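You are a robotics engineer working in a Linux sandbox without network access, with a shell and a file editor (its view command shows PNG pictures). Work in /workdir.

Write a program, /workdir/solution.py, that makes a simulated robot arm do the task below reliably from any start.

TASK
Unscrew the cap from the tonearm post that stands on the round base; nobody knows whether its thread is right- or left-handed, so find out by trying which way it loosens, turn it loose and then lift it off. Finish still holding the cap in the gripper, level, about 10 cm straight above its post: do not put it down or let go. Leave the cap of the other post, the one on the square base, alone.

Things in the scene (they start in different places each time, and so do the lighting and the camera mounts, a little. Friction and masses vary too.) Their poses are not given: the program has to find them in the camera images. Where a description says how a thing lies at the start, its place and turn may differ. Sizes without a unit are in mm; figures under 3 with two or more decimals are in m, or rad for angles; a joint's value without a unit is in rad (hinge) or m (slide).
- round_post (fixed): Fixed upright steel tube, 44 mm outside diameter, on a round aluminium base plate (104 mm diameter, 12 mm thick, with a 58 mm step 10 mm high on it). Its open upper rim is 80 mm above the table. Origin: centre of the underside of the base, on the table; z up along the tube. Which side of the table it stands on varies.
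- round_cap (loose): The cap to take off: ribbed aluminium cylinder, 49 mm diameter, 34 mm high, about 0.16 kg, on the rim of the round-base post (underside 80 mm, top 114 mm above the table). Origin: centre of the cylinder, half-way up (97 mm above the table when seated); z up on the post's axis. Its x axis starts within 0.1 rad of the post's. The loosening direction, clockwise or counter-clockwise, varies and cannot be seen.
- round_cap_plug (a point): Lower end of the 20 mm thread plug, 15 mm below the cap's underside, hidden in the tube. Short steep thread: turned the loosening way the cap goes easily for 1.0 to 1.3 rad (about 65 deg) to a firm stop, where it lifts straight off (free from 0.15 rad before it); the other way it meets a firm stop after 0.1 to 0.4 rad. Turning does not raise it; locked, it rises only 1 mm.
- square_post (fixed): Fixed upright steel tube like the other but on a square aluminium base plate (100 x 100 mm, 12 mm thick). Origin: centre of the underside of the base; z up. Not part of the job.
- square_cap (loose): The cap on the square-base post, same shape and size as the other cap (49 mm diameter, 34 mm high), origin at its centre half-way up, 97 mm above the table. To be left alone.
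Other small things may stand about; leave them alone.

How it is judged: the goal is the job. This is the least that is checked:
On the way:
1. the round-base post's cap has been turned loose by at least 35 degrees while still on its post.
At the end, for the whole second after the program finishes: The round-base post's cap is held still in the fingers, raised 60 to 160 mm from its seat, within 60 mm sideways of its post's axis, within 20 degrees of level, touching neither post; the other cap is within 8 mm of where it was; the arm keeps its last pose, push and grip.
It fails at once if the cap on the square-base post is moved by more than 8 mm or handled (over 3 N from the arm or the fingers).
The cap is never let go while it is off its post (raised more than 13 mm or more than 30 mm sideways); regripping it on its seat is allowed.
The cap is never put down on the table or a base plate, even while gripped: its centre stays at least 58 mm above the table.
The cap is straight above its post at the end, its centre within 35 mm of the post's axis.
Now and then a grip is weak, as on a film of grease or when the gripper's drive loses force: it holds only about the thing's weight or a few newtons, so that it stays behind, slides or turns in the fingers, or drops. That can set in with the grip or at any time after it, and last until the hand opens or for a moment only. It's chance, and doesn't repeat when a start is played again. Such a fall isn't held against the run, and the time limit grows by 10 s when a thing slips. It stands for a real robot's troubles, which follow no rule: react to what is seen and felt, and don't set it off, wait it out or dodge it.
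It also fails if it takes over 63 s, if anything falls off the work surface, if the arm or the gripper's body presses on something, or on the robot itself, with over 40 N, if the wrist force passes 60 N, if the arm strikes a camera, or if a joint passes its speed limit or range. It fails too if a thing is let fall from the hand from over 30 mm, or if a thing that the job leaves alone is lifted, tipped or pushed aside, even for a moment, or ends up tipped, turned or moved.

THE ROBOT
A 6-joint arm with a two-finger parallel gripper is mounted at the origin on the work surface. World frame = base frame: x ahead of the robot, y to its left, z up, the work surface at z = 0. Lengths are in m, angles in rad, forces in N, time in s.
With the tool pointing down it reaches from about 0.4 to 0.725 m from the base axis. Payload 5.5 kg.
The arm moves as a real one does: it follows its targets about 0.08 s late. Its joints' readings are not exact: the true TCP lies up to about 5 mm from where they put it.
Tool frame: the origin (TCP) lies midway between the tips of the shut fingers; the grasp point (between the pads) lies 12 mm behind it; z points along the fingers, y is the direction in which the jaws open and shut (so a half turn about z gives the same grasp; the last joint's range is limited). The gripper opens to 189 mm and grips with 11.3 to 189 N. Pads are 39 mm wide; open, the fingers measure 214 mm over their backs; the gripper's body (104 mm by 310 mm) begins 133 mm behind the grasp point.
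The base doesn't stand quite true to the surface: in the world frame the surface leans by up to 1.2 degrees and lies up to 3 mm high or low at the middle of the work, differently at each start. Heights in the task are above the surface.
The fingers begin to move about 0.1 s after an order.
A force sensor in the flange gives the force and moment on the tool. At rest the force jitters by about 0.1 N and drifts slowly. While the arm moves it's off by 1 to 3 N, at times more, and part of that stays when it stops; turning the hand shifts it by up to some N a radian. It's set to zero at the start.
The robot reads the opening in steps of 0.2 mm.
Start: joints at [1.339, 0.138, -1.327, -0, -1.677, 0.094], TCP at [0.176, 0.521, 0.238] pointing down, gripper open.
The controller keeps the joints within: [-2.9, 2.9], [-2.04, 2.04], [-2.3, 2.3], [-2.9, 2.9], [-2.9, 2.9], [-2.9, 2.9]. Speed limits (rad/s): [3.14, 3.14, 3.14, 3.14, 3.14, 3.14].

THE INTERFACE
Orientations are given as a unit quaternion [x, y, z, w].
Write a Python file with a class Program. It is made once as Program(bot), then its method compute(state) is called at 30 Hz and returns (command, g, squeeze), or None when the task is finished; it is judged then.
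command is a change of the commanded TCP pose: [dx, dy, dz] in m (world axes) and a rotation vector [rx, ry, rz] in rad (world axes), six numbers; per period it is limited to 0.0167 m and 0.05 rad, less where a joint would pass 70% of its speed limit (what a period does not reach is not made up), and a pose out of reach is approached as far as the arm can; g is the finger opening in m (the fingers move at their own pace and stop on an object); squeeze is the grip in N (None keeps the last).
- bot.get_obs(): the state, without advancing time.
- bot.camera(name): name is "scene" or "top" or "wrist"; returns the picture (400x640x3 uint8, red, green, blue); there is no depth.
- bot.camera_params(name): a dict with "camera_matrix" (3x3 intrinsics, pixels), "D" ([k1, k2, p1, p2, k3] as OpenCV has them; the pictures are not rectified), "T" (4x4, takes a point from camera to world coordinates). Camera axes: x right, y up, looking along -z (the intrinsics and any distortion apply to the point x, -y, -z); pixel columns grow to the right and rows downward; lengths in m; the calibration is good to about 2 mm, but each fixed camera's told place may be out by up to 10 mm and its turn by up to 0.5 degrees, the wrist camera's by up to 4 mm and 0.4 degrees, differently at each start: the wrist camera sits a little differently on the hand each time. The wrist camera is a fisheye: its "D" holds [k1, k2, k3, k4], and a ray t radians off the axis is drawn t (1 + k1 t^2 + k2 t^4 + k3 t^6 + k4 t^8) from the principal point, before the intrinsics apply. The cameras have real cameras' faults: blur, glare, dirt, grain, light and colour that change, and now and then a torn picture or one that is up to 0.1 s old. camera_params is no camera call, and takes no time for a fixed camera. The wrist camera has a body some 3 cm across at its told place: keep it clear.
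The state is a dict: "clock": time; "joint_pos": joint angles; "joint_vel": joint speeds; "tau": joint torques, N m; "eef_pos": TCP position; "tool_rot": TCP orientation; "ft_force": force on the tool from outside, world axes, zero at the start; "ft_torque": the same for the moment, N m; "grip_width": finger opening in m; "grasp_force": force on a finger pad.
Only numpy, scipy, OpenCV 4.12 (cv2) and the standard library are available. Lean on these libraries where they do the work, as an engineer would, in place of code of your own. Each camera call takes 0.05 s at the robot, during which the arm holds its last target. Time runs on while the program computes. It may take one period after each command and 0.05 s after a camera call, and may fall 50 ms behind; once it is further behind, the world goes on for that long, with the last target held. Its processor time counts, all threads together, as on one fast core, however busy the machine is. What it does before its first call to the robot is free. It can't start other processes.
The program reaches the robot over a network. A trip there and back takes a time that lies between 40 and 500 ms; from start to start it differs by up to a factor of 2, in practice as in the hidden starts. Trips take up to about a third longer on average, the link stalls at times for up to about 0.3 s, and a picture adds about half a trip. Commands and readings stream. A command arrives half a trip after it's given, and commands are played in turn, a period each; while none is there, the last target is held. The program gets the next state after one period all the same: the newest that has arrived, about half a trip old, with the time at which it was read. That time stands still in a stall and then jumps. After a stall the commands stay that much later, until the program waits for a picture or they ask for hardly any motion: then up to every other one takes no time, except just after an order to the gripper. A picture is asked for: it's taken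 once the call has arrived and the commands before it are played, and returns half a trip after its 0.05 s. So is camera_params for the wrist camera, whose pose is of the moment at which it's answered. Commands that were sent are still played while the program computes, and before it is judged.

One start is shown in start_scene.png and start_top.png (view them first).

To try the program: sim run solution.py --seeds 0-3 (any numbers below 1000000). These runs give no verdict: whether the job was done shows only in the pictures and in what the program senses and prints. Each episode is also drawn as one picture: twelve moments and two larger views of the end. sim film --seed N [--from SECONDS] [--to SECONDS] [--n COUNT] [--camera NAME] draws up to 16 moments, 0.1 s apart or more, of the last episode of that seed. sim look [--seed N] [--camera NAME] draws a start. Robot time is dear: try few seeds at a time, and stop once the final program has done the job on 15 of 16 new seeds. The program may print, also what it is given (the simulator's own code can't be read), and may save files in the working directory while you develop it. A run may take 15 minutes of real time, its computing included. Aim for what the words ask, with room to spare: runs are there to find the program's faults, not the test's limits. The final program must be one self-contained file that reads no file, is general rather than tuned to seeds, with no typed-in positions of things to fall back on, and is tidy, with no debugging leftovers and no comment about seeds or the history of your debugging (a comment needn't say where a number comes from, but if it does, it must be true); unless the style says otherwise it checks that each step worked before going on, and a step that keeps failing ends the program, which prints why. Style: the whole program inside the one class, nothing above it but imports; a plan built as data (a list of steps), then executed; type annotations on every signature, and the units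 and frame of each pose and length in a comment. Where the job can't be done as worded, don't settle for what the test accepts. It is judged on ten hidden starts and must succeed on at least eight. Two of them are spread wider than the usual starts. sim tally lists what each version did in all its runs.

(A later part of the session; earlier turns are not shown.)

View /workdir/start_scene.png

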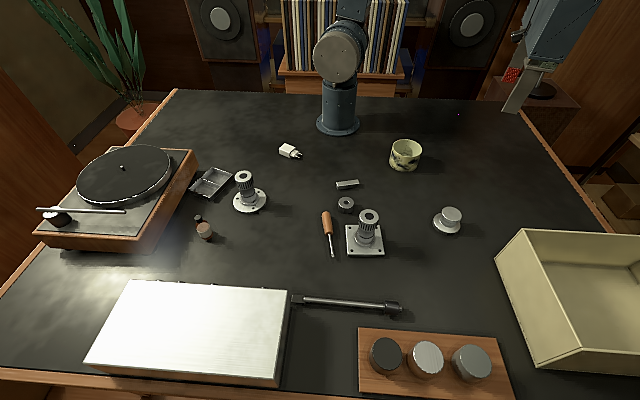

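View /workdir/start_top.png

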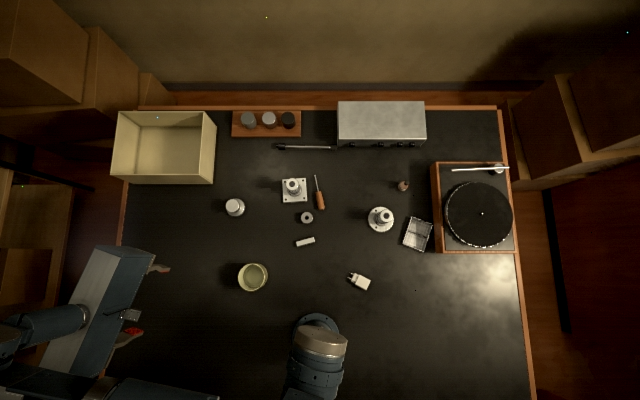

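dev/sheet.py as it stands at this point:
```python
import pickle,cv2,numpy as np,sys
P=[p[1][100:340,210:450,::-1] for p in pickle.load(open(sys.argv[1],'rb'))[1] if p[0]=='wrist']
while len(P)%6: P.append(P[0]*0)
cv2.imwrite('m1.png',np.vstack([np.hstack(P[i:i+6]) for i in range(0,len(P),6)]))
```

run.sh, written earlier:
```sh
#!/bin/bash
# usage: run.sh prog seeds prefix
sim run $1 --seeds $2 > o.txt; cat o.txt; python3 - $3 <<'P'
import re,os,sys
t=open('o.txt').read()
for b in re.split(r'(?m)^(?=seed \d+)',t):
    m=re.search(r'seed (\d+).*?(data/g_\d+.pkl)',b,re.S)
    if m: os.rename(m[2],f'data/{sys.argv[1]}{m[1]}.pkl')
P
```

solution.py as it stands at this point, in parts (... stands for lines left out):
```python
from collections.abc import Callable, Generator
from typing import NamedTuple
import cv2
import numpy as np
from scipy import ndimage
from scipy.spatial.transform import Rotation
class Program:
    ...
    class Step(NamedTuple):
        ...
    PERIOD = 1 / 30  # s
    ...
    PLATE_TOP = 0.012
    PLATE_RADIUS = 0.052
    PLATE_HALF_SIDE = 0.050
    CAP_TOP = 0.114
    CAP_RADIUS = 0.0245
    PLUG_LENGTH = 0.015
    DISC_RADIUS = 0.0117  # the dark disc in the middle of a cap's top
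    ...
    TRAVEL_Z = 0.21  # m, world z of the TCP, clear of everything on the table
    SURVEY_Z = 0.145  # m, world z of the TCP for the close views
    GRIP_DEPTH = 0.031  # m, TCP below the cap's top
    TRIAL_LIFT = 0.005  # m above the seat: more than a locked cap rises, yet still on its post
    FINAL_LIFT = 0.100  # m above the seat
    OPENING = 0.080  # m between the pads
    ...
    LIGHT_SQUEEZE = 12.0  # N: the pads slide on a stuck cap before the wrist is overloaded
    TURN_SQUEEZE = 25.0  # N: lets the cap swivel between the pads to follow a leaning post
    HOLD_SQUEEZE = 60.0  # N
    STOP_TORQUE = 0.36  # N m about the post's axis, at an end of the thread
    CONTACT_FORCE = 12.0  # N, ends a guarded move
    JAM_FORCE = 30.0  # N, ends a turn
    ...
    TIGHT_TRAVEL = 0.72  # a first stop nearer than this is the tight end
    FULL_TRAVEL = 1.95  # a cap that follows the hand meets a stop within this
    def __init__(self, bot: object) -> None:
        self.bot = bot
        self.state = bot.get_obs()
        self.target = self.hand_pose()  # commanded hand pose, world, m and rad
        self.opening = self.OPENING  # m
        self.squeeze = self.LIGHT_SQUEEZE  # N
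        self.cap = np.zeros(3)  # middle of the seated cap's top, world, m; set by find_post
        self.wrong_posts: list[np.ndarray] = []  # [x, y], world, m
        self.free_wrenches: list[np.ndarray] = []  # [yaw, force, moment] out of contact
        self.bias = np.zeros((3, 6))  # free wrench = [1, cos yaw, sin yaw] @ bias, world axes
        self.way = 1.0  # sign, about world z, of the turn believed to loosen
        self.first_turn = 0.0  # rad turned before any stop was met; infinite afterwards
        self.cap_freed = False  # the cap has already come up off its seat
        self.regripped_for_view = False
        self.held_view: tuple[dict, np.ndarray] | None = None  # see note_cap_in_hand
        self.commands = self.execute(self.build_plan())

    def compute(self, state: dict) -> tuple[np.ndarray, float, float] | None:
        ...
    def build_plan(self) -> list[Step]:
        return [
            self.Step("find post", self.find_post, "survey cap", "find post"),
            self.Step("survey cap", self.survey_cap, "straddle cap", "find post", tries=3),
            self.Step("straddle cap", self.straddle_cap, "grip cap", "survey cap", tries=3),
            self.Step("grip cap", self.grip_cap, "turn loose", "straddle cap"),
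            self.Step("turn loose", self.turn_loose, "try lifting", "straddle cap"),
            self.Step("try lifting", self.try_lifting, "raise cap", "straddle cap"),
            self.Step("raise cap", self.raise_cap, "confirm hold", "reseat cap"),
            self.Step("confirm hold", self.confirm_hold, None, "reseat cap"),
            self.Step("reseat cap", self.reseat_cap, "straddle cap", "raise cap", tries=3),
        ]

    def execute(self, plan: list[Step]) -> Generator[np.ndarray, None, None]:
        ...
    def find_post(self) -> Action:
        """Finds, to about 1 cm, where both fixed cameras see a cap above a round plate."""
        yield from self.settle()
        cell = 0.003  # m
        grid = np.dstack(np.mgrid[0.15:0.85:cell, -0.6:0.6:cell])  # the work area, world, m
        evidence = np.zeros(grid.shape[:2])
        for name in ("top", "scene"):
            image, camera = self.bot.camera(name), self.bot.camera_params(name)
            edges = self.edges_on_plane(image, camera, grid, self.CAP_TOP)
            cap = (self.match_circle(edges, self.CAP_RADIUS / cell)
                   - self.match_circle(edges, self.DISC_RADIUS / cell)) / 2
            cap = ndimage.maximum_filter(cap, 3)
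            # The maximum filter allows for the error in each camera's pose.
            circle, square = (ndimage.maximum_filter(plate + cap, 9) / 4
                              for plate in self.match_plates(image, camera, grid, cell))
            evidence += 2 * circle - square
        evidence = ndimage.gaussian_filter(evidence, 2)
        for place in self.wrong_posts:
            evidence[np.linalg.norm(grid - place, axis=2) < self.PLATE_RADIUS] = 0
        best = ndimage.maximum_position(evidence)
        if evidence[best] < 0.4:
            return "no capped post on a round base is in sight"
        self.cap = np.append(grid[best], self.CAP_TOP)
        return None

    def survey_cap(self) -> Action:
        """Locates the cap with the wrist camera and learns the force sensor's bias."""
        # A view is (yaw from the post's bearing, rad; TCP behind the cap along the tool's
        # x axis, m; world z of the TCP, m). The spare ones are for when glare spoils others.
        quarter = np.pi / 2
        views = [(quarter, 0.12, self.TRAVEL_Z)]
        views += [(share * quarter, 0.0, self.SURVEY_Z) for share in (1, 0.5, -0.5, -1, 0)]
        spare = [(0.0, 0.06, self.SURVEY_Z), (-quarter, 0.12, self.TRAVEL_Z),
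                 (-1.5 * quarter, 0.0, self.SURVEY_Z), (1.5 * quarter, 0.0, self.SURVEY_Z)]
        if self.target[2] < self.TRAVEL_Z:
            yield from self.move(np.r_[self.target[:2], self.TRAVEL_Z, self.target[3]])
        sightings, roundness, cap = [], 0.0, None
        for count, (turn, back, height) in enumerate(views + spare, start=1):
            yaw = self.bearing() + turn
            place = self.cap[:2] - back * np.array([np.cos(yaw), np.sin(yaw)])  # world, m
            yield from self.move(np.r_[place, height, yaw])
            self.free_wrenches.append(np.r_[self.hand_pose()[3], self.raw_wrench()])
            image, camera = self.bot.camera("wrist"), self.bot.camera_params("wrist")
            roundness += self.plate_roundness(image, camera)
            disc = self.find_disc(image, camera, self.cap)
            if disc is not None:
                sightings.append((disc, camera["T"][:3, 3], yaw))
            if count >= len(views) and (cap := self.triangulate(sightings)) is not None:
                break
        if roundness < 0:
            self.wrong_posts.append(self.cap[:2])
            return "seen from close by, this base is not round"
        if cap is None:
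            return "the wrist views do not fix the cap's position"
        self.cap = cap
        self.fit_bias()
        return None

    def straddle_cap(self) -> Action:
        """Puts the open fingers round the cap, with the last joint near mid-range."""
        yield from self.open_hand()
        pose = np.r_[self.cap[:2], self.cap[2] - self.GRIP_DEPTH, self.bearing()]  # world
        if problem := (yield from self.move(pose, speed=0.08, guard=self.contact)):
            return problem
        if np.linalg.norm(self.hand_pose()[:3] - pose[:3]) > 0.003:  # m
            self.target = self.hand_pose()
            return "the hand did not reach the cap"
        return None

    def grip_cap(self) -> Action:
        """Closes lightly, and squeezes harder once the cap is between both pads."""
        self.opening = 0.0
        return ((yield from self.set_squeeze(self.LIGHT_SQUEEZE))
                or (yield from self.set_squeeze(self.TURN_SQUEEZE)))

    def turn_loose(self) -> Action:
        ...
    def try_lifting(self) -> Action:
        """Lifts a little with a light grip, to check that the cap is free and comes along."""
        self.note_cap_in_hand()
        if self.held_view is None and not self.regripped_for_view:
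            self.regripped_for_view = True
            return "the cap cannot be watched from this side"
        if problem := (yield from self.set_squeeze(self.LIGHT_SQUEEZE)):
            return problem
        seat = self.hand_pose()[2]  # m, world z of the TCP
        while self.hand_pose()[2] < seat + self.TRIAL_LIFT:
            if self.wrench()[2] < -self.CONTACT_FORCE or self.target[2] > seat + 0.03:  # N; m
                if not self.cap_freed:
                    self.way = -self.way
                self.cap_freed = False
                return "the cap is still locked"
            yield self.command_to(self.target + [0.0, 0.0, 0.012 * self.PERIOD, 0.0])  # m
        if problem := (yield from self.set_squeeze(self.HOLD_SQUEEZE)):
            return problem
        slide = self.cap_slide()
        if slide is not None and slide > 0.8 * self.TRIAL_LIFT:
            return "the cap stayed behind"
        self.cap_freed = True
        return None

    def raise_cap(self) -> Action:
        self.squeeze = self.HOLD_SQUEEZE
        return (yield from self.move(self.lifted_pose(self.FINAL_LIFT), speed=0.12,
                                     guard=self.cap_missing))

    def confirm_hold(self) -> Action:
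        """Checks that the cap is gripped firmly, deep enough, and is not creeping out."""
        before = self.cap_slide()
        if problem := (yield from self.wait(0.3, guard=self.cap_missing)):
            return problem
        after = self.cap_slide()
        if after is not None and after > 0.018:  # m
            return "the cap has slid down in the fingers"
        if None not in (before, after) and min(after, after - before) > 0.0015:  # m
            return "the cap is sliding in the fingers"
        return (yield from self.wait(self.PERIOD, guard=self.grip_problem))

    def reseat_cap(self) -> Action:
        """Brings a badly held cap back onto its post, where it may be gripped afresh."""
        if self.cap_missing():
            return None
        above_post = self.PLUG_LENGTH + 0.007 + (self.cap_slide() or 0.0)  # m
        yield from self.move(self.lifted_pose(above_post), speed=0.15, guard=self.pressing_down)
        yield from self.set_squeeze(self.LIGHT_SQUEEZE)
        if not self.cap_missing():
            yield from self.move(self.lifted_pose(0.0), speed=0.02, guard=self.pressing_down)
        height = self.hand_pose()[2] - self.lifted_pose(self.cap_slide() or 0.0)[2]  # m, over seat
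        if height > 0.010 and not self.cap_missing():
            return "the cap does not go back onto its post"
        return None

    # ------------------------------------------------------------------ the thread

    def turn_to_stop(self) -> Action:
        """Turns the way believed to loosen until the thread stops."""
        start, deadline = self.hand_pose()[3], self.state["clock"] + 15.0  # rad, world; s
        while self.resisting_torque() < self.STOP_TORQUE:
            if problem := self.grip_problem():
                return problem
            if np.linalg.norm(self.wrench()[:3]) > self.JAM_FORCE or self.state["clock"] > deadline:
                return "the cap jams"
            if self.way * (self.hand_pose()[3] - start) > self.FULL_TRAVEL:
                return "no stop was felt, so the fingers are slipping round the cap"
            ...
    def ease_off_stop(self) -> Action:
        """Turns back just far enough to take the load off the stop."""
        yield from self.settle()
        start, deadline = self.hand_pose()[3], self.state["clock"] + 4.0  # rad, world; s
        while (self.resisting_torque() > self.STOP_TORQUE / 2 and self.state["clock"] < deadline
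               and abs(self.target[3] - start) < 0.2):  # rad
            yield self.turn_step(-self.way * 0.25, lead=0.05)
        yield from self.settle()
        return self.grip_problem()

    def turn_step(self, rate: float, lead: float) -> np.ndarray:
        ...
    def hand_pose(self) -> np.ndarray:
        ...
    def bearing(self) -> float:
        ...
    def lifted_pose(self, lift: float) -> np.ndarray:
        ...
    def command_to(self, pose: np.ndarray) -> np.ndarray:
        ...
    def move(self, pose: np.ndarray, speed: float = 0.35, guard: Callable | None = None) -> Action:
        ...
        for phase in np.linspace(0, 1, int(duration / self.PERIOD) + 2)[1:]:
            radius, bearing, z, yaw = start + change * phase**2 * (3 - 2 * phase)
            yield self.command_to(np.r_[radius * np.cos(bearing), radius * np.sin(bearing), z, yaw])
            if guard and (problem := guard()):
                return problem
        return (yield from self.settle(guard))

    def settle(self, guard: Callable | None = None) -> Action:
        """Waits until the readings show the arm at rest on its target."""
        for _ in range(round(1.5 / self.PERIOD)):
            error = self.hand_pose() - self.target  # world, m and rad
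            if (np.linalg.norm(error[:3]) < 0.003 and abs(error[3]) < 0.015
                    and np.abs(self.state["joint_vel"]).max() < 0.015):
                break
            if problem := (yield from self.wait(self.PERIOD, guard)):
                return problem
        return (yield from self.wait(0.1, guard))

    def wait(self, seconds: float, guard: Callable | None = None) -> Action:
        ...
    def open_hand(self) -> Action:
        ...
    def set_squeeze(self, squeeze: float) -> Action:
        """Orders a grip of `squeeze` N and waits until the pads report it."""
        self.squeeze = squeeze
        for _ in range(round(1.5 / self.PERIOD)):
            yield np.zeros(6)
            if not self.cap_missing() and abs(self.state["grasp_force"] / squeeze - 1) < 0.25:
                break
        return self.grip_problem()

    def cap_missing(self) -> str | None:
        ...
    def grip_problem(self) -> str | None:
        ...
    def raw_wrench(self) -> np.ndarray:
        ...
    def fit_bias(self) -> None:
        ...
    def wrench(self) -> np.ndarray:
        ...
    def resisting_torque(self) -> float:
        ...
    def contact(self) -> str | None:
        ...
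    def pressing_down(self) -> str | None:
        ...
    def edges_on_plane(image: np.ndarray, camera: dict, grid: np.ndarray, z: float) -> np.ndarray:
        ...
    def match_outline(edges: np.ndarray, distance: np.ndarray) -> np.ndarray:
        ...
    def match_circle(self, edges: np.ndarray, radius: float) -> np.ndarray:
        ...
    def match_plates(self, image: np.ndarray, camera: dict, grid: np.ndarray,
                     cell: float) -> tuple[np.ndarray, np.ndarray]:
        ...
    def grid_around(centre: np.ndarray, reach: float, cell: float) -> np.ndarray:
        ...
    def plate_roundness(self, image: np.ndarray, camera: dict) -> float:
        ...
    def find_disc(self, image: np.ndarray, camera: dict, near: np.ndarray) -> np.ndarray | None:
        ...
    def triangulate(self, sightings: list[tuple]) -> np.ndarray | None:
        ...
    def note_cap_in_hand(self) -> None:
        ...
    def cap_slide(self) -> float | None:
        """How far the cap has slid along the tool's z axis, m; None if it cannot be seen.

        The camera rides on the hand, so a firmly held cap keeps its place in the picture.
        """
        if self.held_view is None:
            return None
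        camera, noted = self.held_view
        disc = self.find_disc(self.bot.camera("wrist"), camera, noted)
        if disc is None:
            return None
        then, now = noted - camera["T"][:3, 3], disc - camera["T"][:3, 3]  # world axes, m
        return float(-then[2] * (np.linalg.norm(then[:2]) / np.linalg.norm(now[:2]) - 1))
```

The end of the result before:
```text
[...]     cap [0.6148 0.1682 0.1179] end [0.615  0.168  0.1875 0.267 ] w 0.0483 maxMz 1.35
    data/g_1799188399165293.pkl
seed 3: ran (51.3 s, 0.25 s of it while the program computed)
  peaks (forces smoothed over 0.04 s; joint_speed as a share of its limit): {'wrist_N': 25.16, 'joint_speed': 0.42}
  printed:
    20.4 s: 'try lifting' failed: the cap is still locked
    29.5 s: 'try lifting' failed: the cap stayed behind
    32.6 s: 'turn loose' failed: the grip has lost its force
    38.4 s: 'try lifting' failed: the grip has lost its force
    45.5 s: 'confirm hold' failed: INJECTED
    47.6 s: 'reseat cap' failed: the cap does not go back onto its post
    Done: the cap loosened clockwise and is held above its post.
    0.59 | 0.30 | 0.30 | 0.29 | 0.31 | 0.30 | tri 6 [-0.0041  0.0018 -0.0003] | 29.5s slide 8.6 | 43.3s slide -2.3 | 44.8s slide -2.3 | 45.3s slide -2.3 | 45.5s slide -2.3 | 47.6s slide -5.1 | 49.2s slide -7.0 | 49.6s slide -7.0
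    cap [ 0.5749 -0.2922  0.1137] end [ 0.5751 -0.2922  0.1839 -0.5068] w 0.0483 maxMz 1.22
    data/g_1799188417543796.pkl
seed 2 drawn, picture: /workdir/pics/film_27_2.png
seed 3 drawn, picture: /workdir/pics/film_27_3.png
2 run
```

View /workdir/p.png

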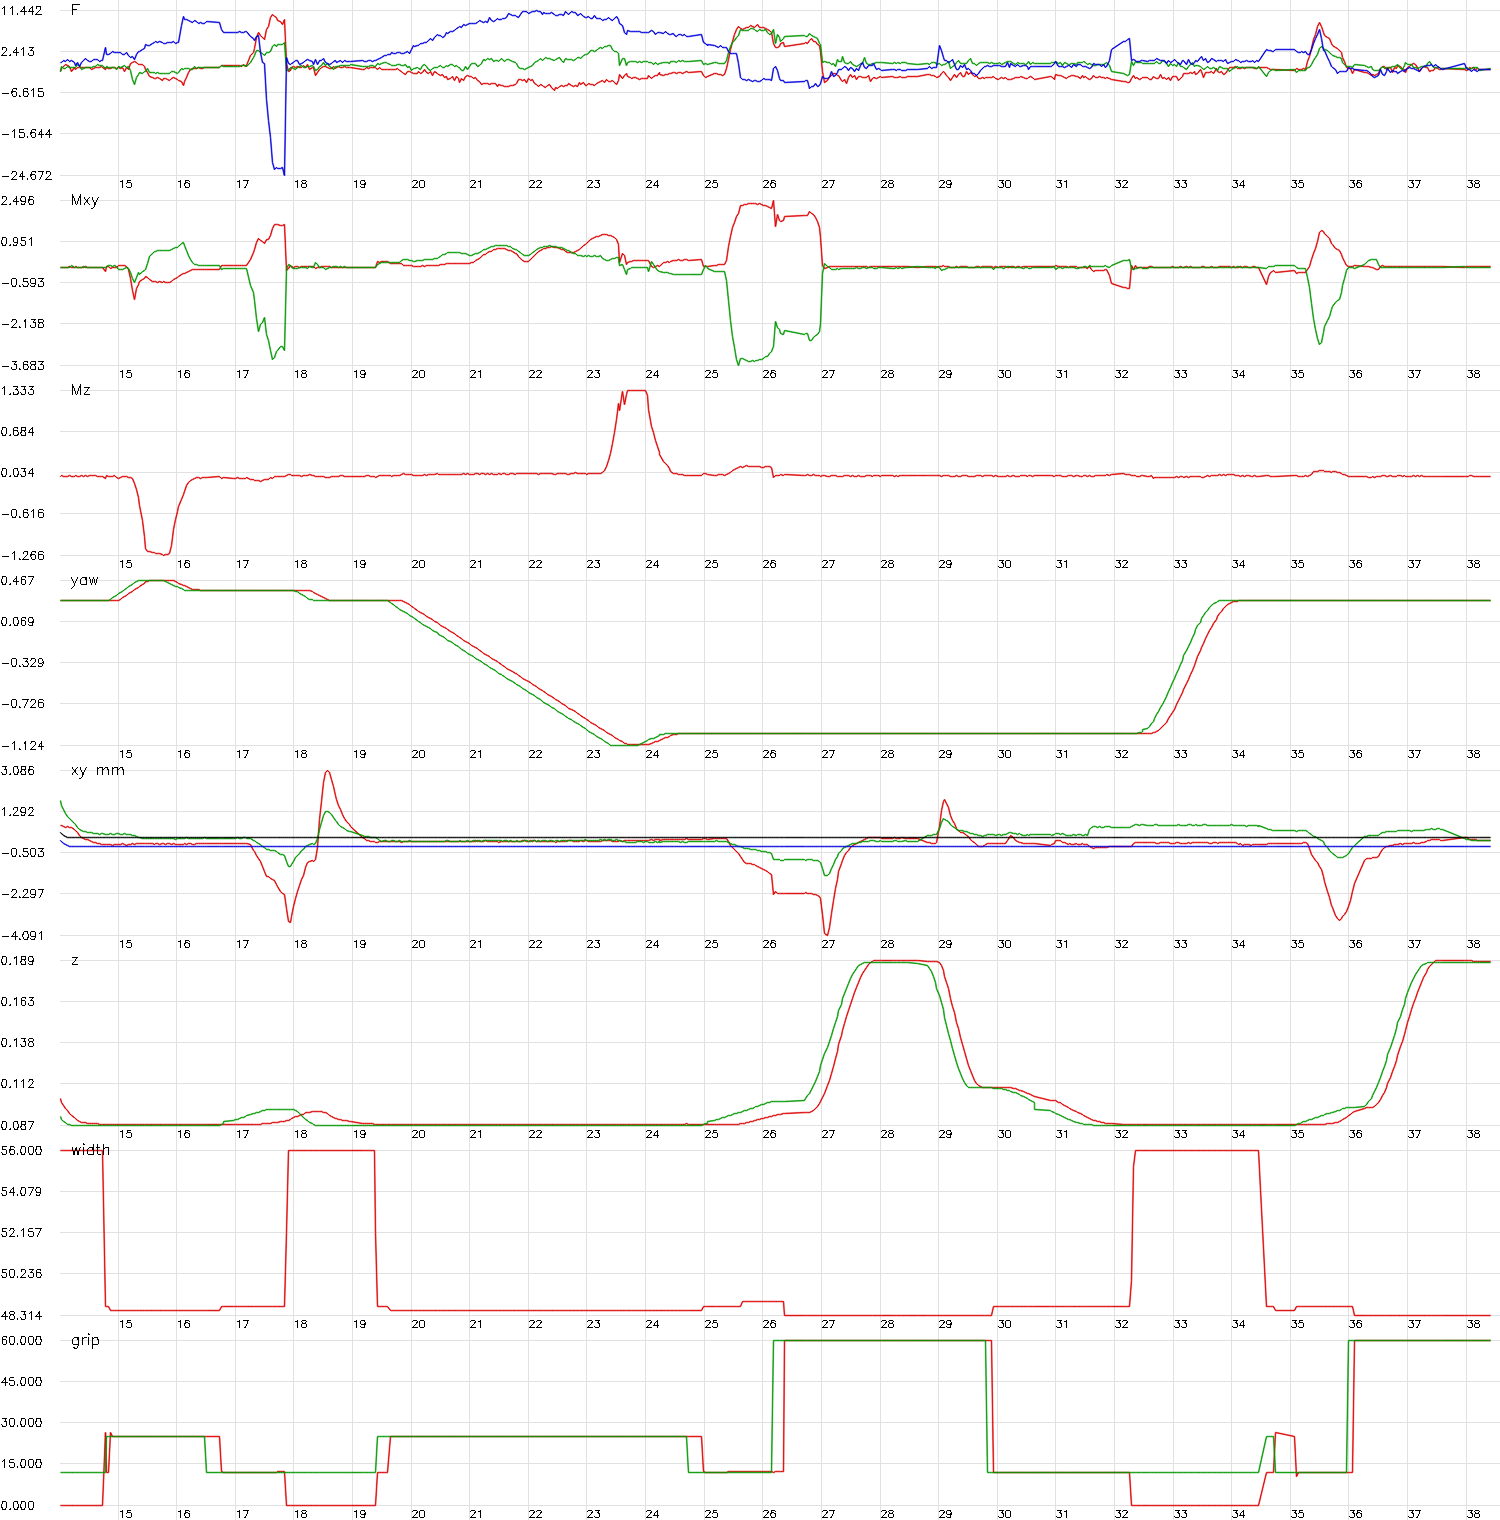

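```bash
cd /workdir; python3 dev/plot.py data/d3.pkl 21; python3 dev/sheet.py data/d3.pkl
```

View /workdir/p.png

View /workdir/m1.png

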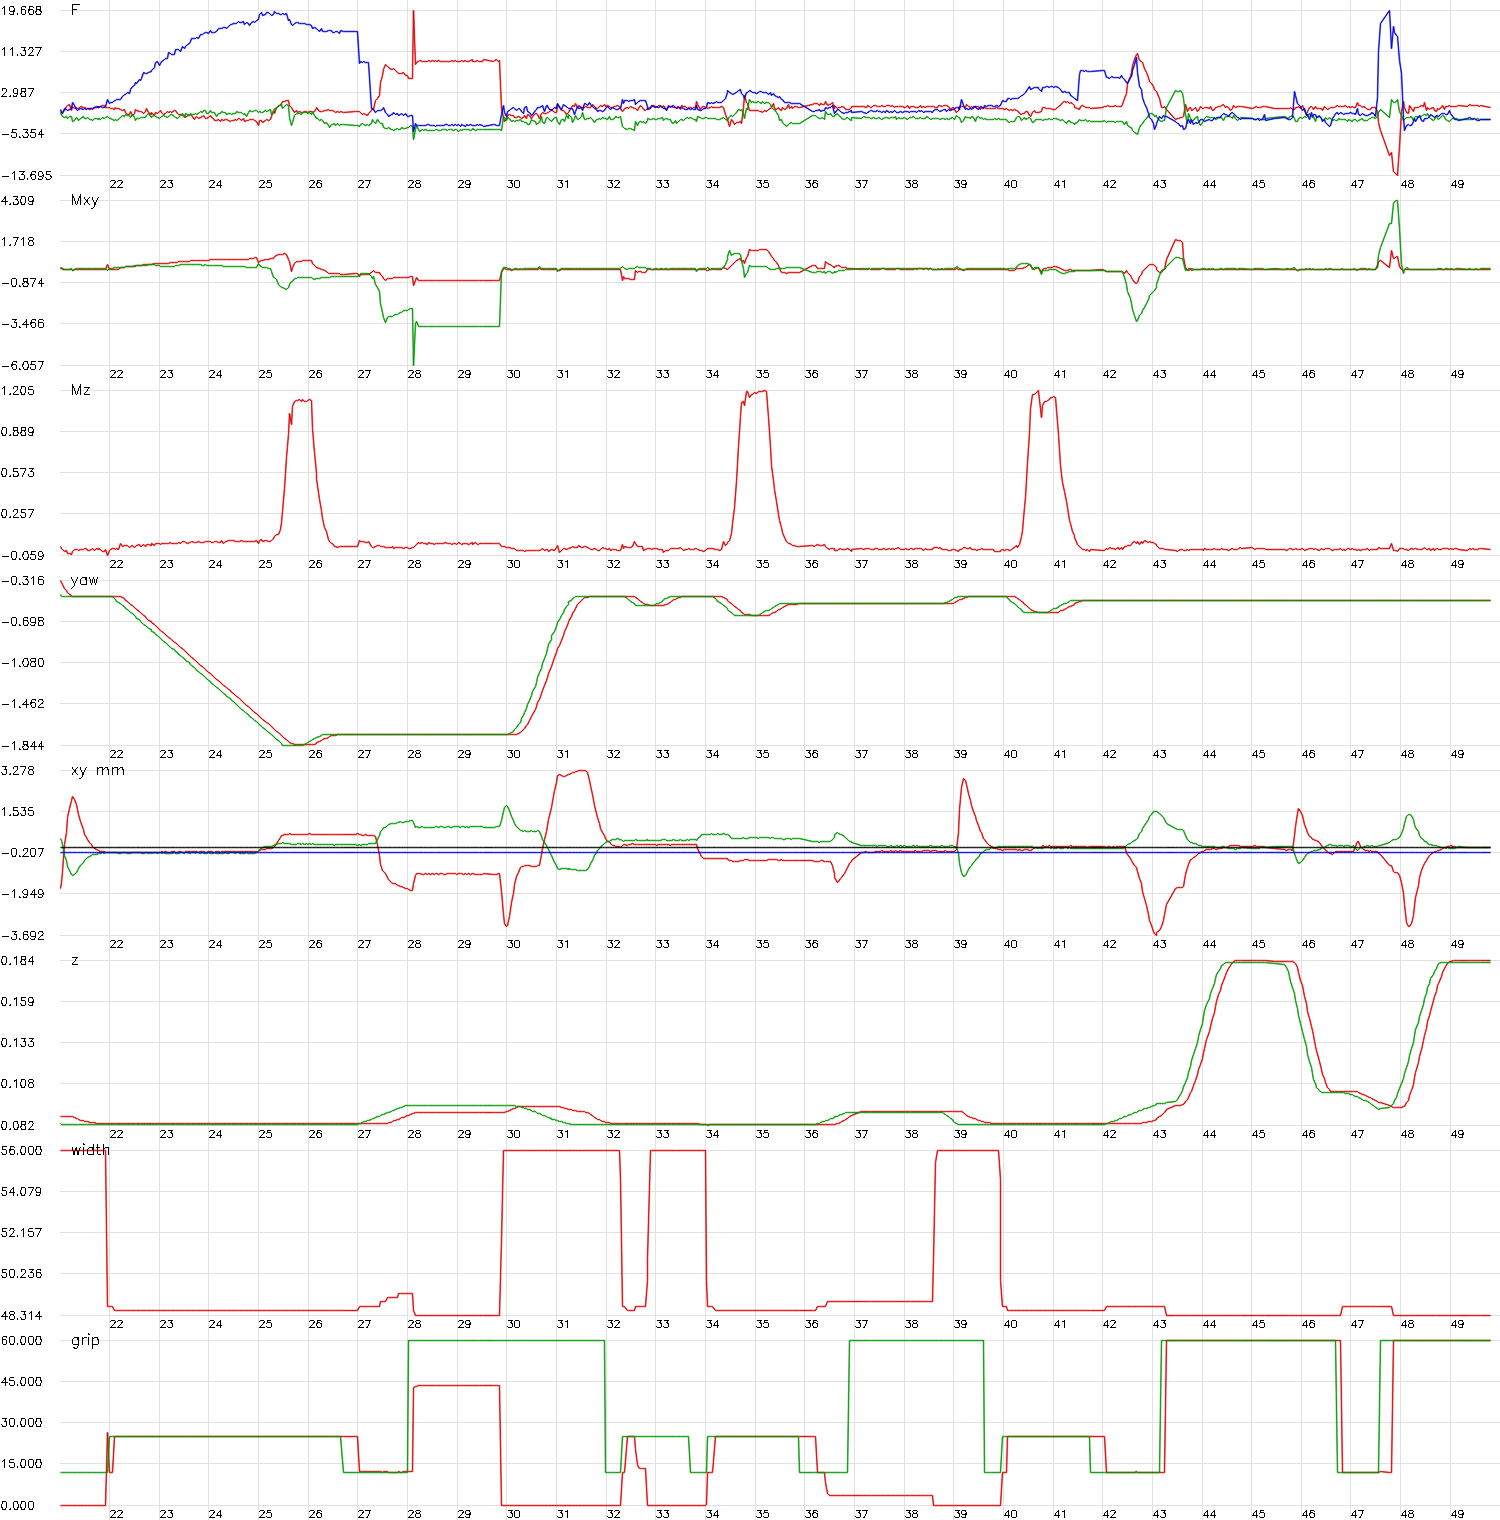

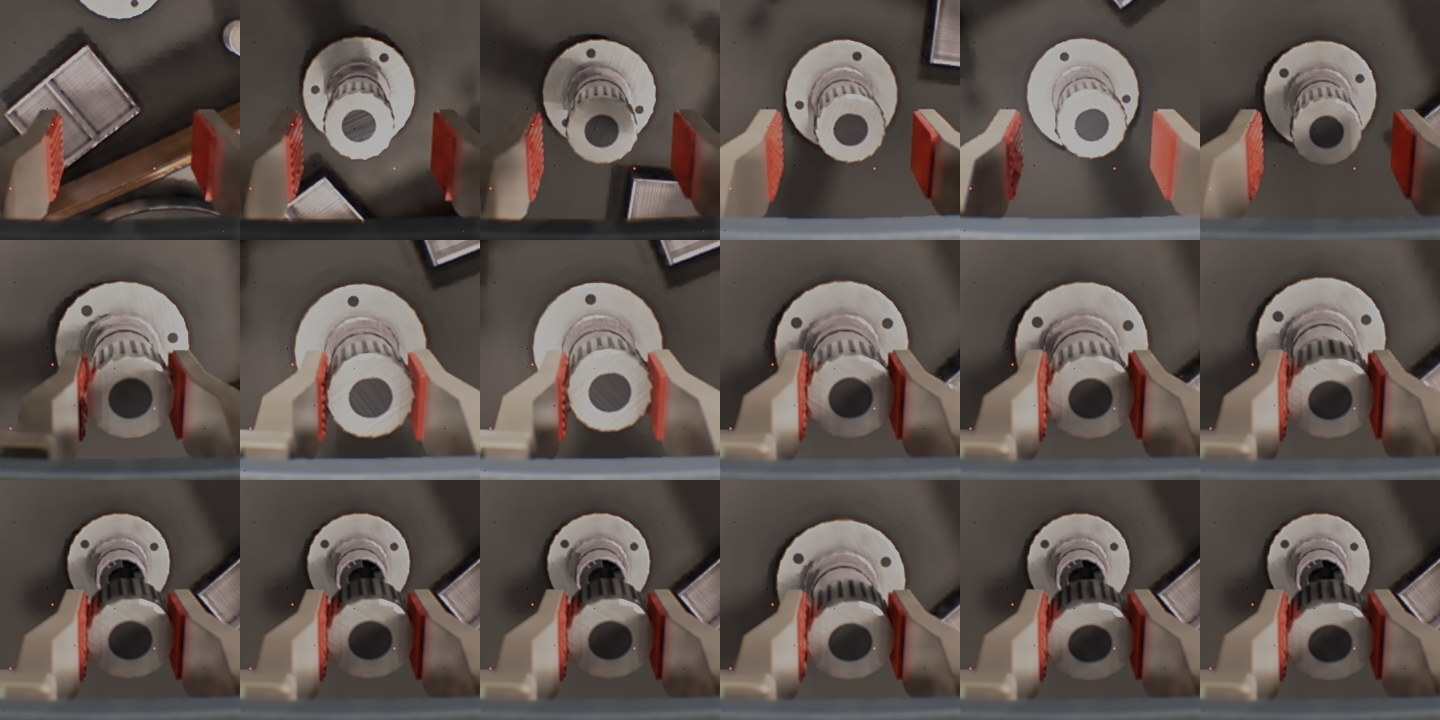

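```bash
cd /workdir; python3 - <<'E'
t=open('solution.py').read()
def sub(a,b):
    global t
    assert t.count(a)==1,(a,t.count(a)); t=t.replace(a,b)
def block(a,b,new):
    global t
    i=t.index(a);j=t.index(b,i);t=t[:i]+new+t[j:]
sub('self.try_lifting, "raise cap", "straddle cap"','self.try_lifting, "raise cap", "reseat cap", tries=6')
sub("        self.opening = self.OPENING  # m\n","        self.parked = self.hand_pose()  # hand pose that leaves the fixed cameras a clear view\n        self.opening = self.OPENING  # m\n")
sub('''        yield from self.settle()
        cell = 0.003''','''        if not np.allclose(self.target, self.parked):
            yield from self.rise_clear()
            yield from self.move(self.parked)
        cell = 0.003''')
sub('''        if self.target[2] < self.TRAVEL_Z:
            yield from self.move(np.r_[self.target[:2], self.TRAVEL_Z, self.target[3]])
        sightings''','''        yield from self.rise_clear()
        sightings''')
sub('''            self.free_wrenches.append(''','''            self.check_arrival()
            self.free_wrenches.append(''')
block("        if problem := (yield from self.move(pose, speed=0.08","    def grip_cap",'''        return (yield from self.move(pose, speed=0.08, guard=self.contact)) or self.check_arrival()

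''')
sub("self.bearing()]  # world\n","self.bearing()]  # world, m, rad\n")
block("        if problem := (yield from self.set_squeeze(self.HOLD_SQUEEZE)):","    def raise_cap",'''        slide = self.cap_slide()  # m
        if slide is not None and slide > 0.8 * self.TRIAL_LIFT:
            return "the cap stayed behind"
        self.cap_freed = True
        return (yield from self.set_squeeze(self.HOLD_SQUEEZE))

''')
block("    def confirm_hold","    # ------------------------------------------------------------------ the thread",'''    def confirm_hold(self) -> Action:
        """Checks that the cap sits still and deep in the fingers; by touch if it is unseen."""
        before = self.cap_slide()  # m
        if problem := (yield from self.wait(0.3, guard=self.cap_missing)):
            return problem
        after = self.cap_slide()  # m
        if before is None or after is None:
            return self.grip_problem()
        if after > 0.02:  # m
            return "the cap has slid to the finger tips"
        if after - before > 0.001:  # m
            return "the cap is sliding in the fingers"
        return self.cap_missing()

    def reseat_cap(self) -> Action:
        """Makes sure that a badly held cap is on its post, where it may be gripped afresh."""
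        if self.may_let_go():
            return None
        entry = self.lifted_pose(self.PLUG_LENGTH + 0.007 + (self.cap_slide() or 0.0))  # world, m
        entry[3] -= self.way * 0.03  # rad, away from the stop, so that the thread finds its gap
        if self.target[2] > entry[2]:
            yield from self.move(entry, speed=0.15, guard=self.pressing_down)
        yield from self.set_squeeze(self.LIGHT_SQUEEZE)
        if not self.cap_missing():
            yield from self.move(self.lifted_pose(0.0), speed=0.02, guard=self.pressing_down)
        return None if self.may_let_go() else "the cap does not go back onto its post"

    def may_let_go(self) -> bool:
        """Whether the hand is empty, or the cap's plug well inside the tube."""
        seated = self.lifted_pose(self.cap_slide() or 0.0)[2]  # m, world z of the TCP
        return bool(self.cap_missing() or self.hand_pose()[2] - seated < 0.008)

''')
sub('''    def settle(self''','''    def rise_clear(self) -> Action:
        if self.target[2] < self.TRAVEL_Z:
            yield from self.move(np.r_[self.target[:2], self.TRAVEL_Z, self.target[3]])

    def check_arrival(self) -> str | None:
        """After a move that fell short, counts further moves from where the hand really is."""
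        if np.linalg.norm(self.hand_pose()[:3] - self.target[:3]) < 0.003:  # m
            return None
        self.target = self.hand_pose()
        return "the hand did not reach its target"

    def settle(self''')
sub('''if not self.cap_missing() and abs(self.state["grasp_force"] / squeeze - 1) < 0.25:''','''if not self.grip_problem() and self.state["grasp_force"] < 1.3 * squeeze:''')
sub('''        disc = self.find_disc(self.bot.camera("wrist"), camera, noted)
''','''        disc = self.find_disc(self.bot.camera("wrist"), camera, noted)
        self.state = self.bot.get_obs()
''')
open('solution.py','w').write(t)
E
cat > dev/inj2.py <<'E'

P1=Program
class Program(P1):
    n=0
    def match_plates(s,*a):
        s.n+=1;r=super().match_plates(*a)
        return r[::-1] if s.n<=2 else r
E
cat solution.py dev/wrap.py dev/inj2.py > dev/t.py; dev/run.sh dev/t.py 11 e
cat solution.py dev/wrap.py > dev/t.py; dev/run.sh dev/t.py 20-25 e
```

```text
seed 11: ran (47.11 s, 0.49 s of it while the program computed)
  peaks (forces smoothed over 0.04 s; joint_speed as a share of its limit): {'wrist_N': 17.0, 'joint_speed': 0.42}
  printed:
    15.4 s: 'survey cap' failed: seen from close by, this base is not round
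    Done: the cap loosened counter-clockwise and is held above its post.
    -0.30 | -0.28 | -0.33 | -0.26 | -0.30 | -0.27 | tri 6 [ 0.0085  0.0019 -0.0033] | 0.56 | 0.41 | 0.38 | 0.37 | 0.21 | 0.36 | tri 6 [ 0.0082  0.0077 -0.0058] | 43.3s slide 3.6 | 45.1s slide 4.2 | 45.6s slide 4.2
    cap [0.4372 0.0737 0.1082] end [0.4373 0.0741 0.1777 1.2602] w 0.0487 maxMz 1.33
    data/g_1799188534302164.pkl
seed 11 drawn, picture: /workdir/pics/film_28_11.png
1 run
seed 20: ran (28.79 s, 0.24 s of it while the program computed)
  peaks (forces smoothed over 0.04 s; joint_speed as a share of its limit): {'wrist_N': 22.74, 'joint_speed': 0.42}
  printed:
    Done: the cap loosened clockwise and is held above its post.
    0.54 | 0.35 | 0.30 | 0.25 | 0.26 | 0.25 | tri 6 [0.0027 0.0082 0.0064] | 25.2s slide -0.1 | 26.8s slide 0.7 | 27.3s slide 0.7
    cap [ 0.5577 -0.2828  0.1204] end [ 0.558  -0.2826  0.1906 -1.654 ] w 0.0483 maxMz 1.17
    data/g_1799188562119761.pkl
seed 21: ran (35.04 s, 0.24 s of it while the program computed)
  peaks (forces smoothed over 0.04 s; joint_speed as a share of its limit): {'wrist_N': 20.26, 'joint_speed': 0.42}
  printed:
    23.0 s: 'try lifting' failed: the cap stayed behind
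    25.9 s: 'turn loose' failed: the grip has lost its force
    Done: the cap loosened clockwise and is held above its post.
    0.65 | 0.34 | 0.33 | 0.39 | 0.42 | 0.39 | tri 6 [ 0.     -0.0013  0.0007] | 23.0s slide 8.2 | 23.2s slide 9.7 | 31.3s slide -3.1 | 33.0s slide -2.7 | 33.5s slide -2.7
    cap [0.537  0.2867 0.1147] end [0.537  0.2873 0.1844 0.3698] w 0.0481 maxMz 1.33
    data/g_1799188572994931.pkl
seed 22: ran (28.02 s, 0.23 s of it while the program computed)
  peaks (forces smoothed over 0.04 s; joint_speed as a share of its limit): {'wrist_N': 11.02, 'joint_speed': 0.42}
  printed:
    Done: the cap loosened clockwise and is held above its post.
    0.55 | 0.27 | 0.35 | 0.36 | 0.26 | 0.39 | tri 6 [ 0.0041  0.002  -0.0022] | 24.3s slide -0.4 | 26.0s slide 0.2 | 26.5s slide 0.2
    cap [0.6281 0.116  0.1118] end [ 0.6283  0.1164  0.1819 -0.92  ] w 0.0481 maxMz 1.34
    data/g_1799188560925963.pkl
seed 23: ran (27.66 s, 0.23 s of it while the program computed)
  peaks (forces smoothed over 0.04 s; joint_speed as a share of its limit): {'wrist_N': 13.19, 'joint_speed': 0.42}
  printed:
    Done: the cap loosened counter-clockwise and is held above its post.
    0.55 | 0.32 | 0.32 | 0.25 | 0.21 | 0.33 | tri 6 [0.0074 0.0037 0.0071] | 24.0s slide 1.8 | 25.6s slide 1.9 | 26.1s slide 1.9
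    cap [ 0.4424 -0.2123  0.1211] end [ 0.4425 -0.2122  0.1906  0.6738] w 0.0483 maxMz 1.26
    data/g_1799188560944841.pkl
seed 24: ran (27.52 s, 0.24 s of it while the program computed)
  peaks (forces smoothed over 0.04 s; joint_speed as a share of its limit): {'wrist_N': 15.09, 'joint_speed': 0.42}
  printed:
    Done: the cap loosened clockwise and is held above its post.
    0.62 | 0.33 | 0.34 | 0.46 | 0.46 | 0.36 | tri 5 [ 0.0036 -0.0076 -0.001 ] | 23.9s slide 2.4 | 25.6s slide 2.7 | 26.0s slide 2.7
    cap [ 0.4776 -0.0796  0.113 ] end [ 0.4777 -0.0797  0.1825 -1.1919] w 0.0487 maxMz 1.15
    data/g_1799188583785137.pkl
seed 25: ran (26.16 s, 0.24 s of it while the program computed)
  peaks (forces smoothed over 0.04 s; joint_speed as a share of its limit): {'wrist_N': 12.35, 'joint_speed': 0.42}
  printed:
    Done: the cap loosened counter-clockwise and is held above its post.
    0.57 | 0.35 | 0.35 | 0.34 | 0.29 | 0.29 | tri 6 [0.0091 0.0012 0.0042] | 22.6s slide 0.5 | 24.2s slide 0.6 | 24.7s slide 0.5
    cap [ 0.4201 -0.2508  0.1182] end [ 0.4202 -0.2507  0.1877  0.5563] w 0.0483 maxMz 1.01
    data/g_1799188582882388.pkl
seed 20 drawn, picture: /workdir/pics/film_34_20.png
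seed 21 drawn, picture: /workdir/pics/film_34_21.png
seed 22 drawn, picture: /workdir/pics/film_34_22.png
seed 23 drawn, picture: /workdir/pics/film_34_23.png
seed 24 drawn, picture: /workdir/pics/film_34_24.png
seed 25 drawn, picture: /workdir/pics/film_34_25.png
6 run
```

```bash
cd /workdir; python3 dev/plot.py data/e21.pkl 13; cat > dev/ends.py <<'E'
import cv2,numpy as np,re,pickle,sys
P=[]
for s,f in re.findall(r'seed (\d+) drawn, picture: (\S+)',open(sys.argv[2] if len(sys.argv)>2 else 'o.txt').read()):
    i=cv2.imread(f);w=i[800:1020,200:420].copy();cv2.putText(w,s,(3,16),0,.6,(0,255,255),2)
    try:
        L,pics,cap=pickle.load(open(f'data/{sys.argv[1]}{s}.pkl','rb'));_,im,p,_=pics[-1];T=p['T'];c=(cap+[0,0,.04]-T[:3,3])@T[:3,:3]*[1,-1,-1];u=(p['camera_matrix']@(c/c[2]))[:2]
        z=cv2.resize(cv2.getRectSubPix(im,(110,110),tuple(u))[...,::-1],(220,220),interpolation=cv2.INTER_CUBIC)
    except Exception: z=cv2.resize(i[470:630,970:1130],(220,220),interpolation=cv2.INTER_CUBIC)
    P.append(np.hstack([w,z]))
while len(P)%4:P.append(P[0]*0)
cv2.imwrite('m1.png',np.vstack([np.hstack(P[i:i+4]) for i in range(0,len(P),4)]))
E
python3 dev/ends.py e; cp m1.png m2.png; python3 dev/sheet.py data/e24.pkl
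```

View /workdir/p.png

View /workdir/m2.png

View /workdir/m1.png

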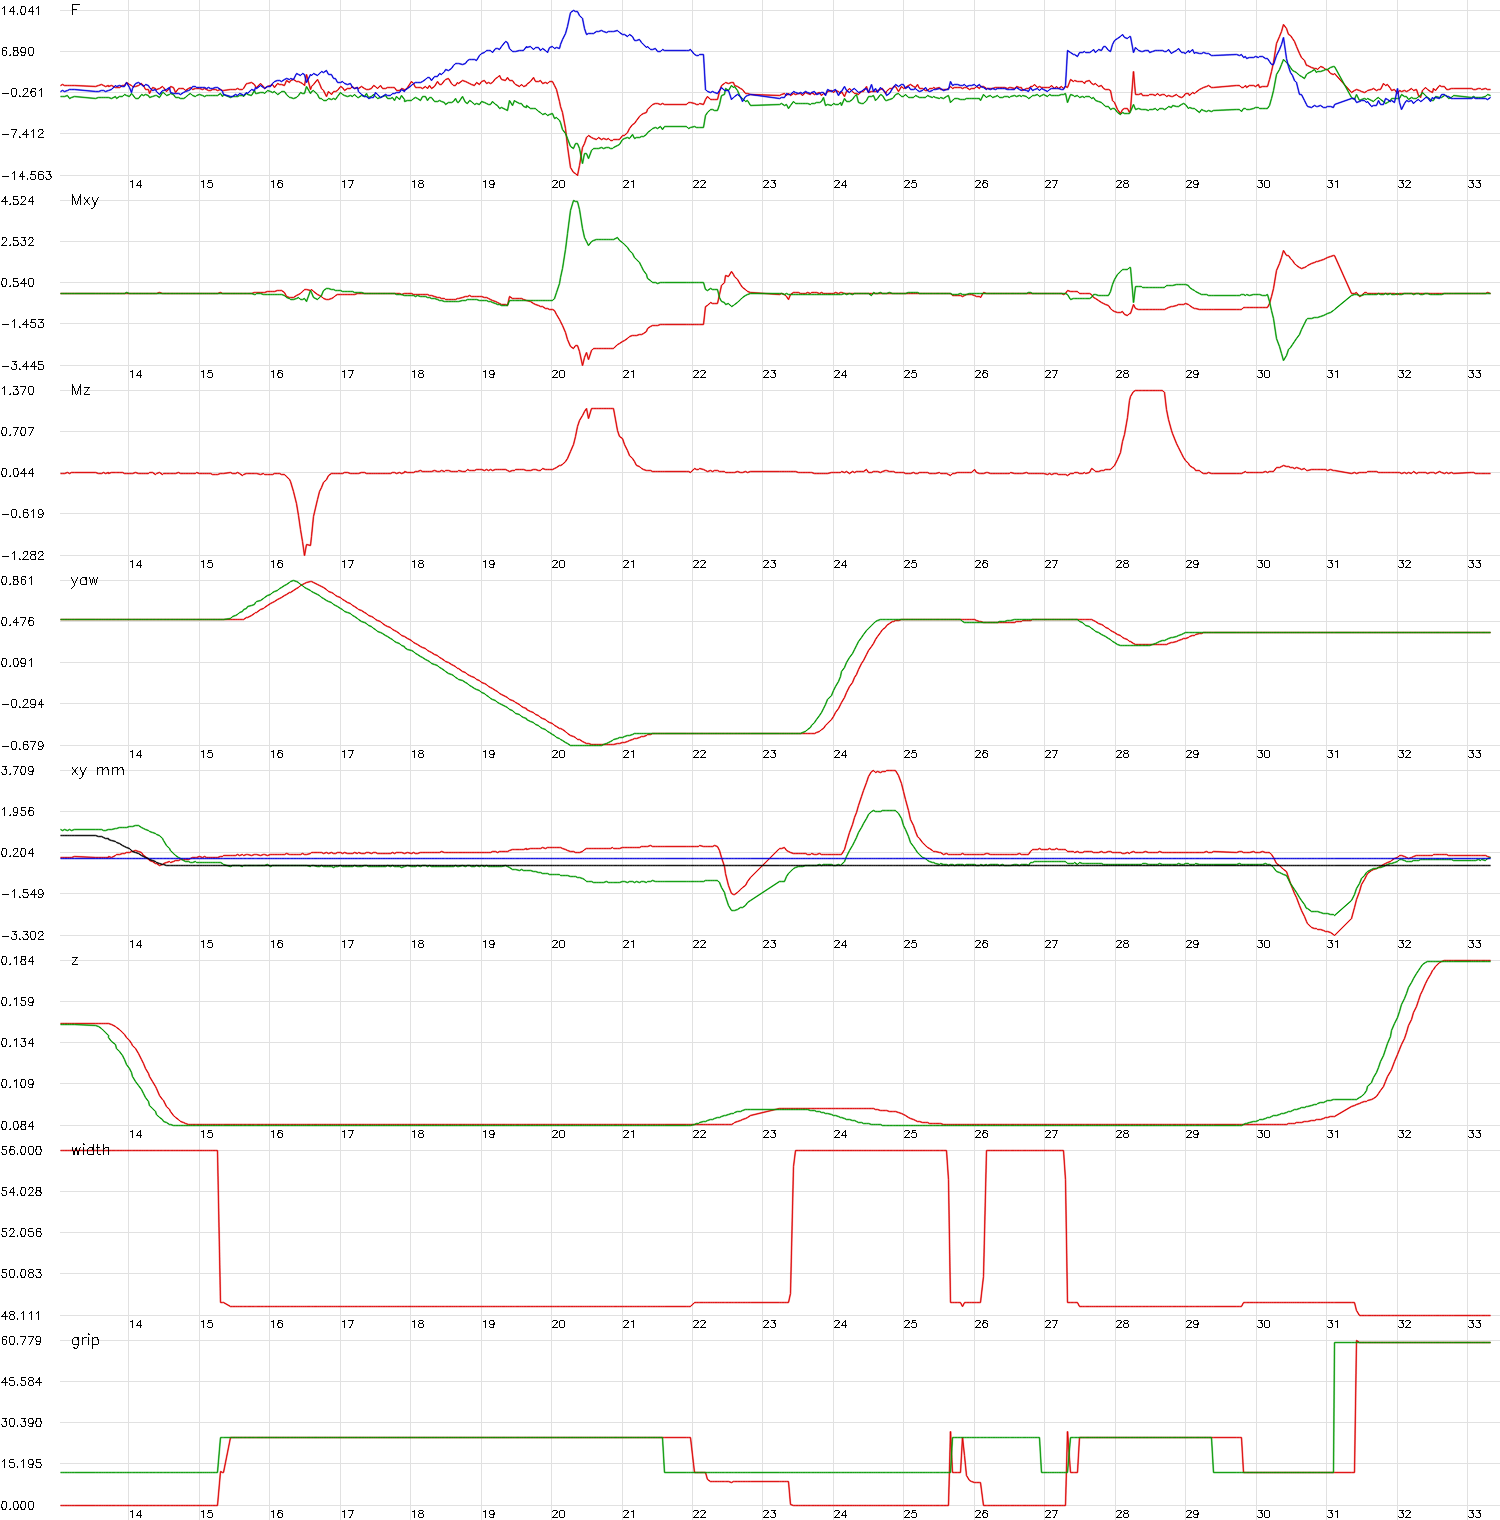

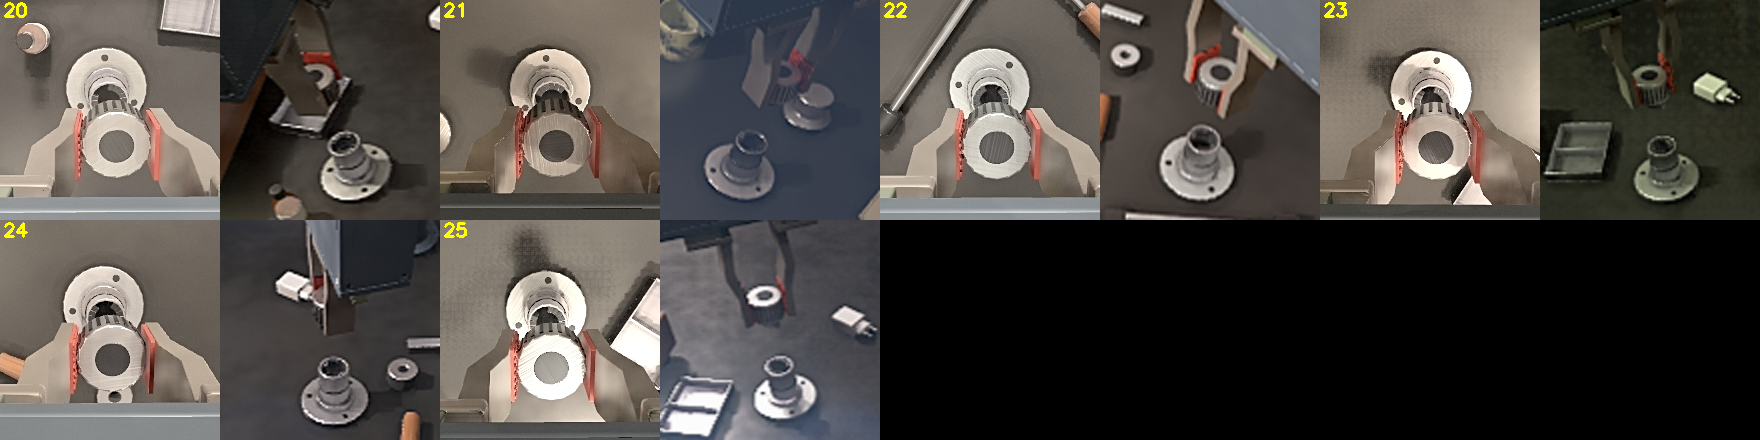

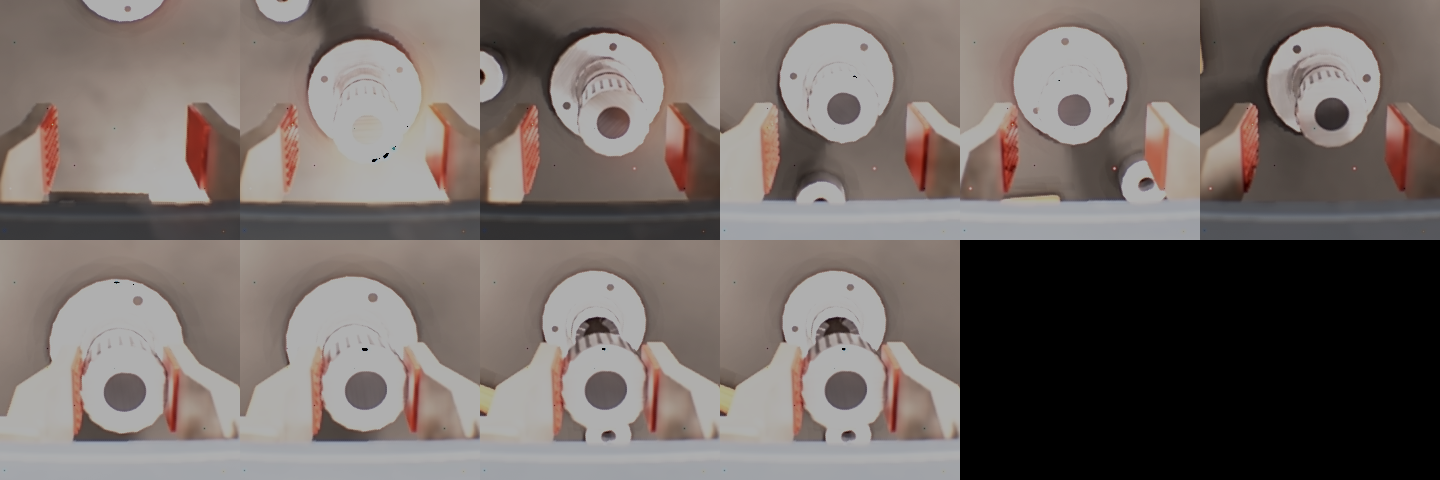

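```bash
cd /workdir; python3 - <<'E'
import pickle,numpy as np
from scipy.spatial.transform import Rotation as Rot
from scipy import ndimage
for f in 'e11 e20 e21 e22 e23 e24 e25 d2 d3'.split():
    L,_,cap=pickle.load(open(f'data/{f}.pkl','rb'));G=lambda k:np.array([l[k] for l in L])
    M=Rot.from_quat(G('tool_rot')).as_matrix();y=np.unwrap(np.arctan2(M[:,1,0],M[:,0,0]))-np.arctan2(cap[1],cap[0]);W=G('W');m=abs(W[:,5]);t=G('clock')
    lab,n=ndimage.label(m>.2)
    for sl in ndimage.find_objects(lab):
        a,b=sl[0].start,sl[0].stop
        if m[a:b].max()>.6 and t[b]-t[a]>.8:
            k=slice(b+12,b+70)
            print(f,'load@.2Nm %.3f peak %.3f unload %.3f final %.3f  margin %.3f | minFz %.1f'%(y[a],y[a:b][abs(y[a:b]-y[a]).argmax()],y[b],y[b+20],abs(y[b]-y[b+20]),W[k,2].min()))
    g=(G('grasp_force')>20)&(ndimage.maximum_filter(m,25)<.4);print('   free torque max %.2f'%m[g].max())
E
```

```text
e11 load@.2Nm 1.114 peak 1.207 unload 1.143 final 1.093  margin 0.050 | minFz -6.1
   free torque max 0.06
e20 load@.2Nm -1.209 peak -1.286 unload -1.235 final -1.184  margin 0.051 | minFz -5.2
   free torque max 0.07
e21 load@.2Nm -1.059 peak -1.163 unload -1.112 final -1.062  margin 0.050 | minFz -2.0
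e21 load@.2Nm -0.137 peak -0.233 unload -0.171 final -0.122  margin 0.050 | minFz -3.1
   free torque max 0.07
e22 load@.2Nm -1.129 peak -1.217 unload -1.147 final -1.103  margin 0.044 | minFz -5.2
   free torque max 0.04
e23 load@.2Nm 1.136 peak 1.231 unload 1.171 final 1.125  margin 0.046 | minFz -5.6
   free torque max 0.05
e24 load@.2Nm -1.050 peak -1.127 unload -1.069 final -1.027  margin 0.042 | minFz -5.1
   free torque max 0.05
e25 load@.2Nm 1.120 peak 1.198 unload 1.144 final 1.094  margin 0.050 | minFz -4.6
   free torque max 0.06
d2 load@.2Nm 0.119 peak 0.199 unload 0.135 final 0.103  margin 0.033 | minFz -24.9
d2 load@.2Nm -1.279 peak -1.388 unload -1.321 final -1.279  margin 0.043 | minFz -6.0
   free torque max 0.05
d3 load@.2Nm -1.284 peak -1.370 unload -1.314 final -1.280  margin 0.034 | minFz -4.3
d3 load@.2Nm -0.075 peak -0.172 unload -0.106 final -0.067  margin 0.039 | minFz -0.9
d3 load@.2Nm -0.068 peak -0.146 unload -0.078 final -0.037  margin 0.041 | minFz -4.2
   free torque max 0.07
```

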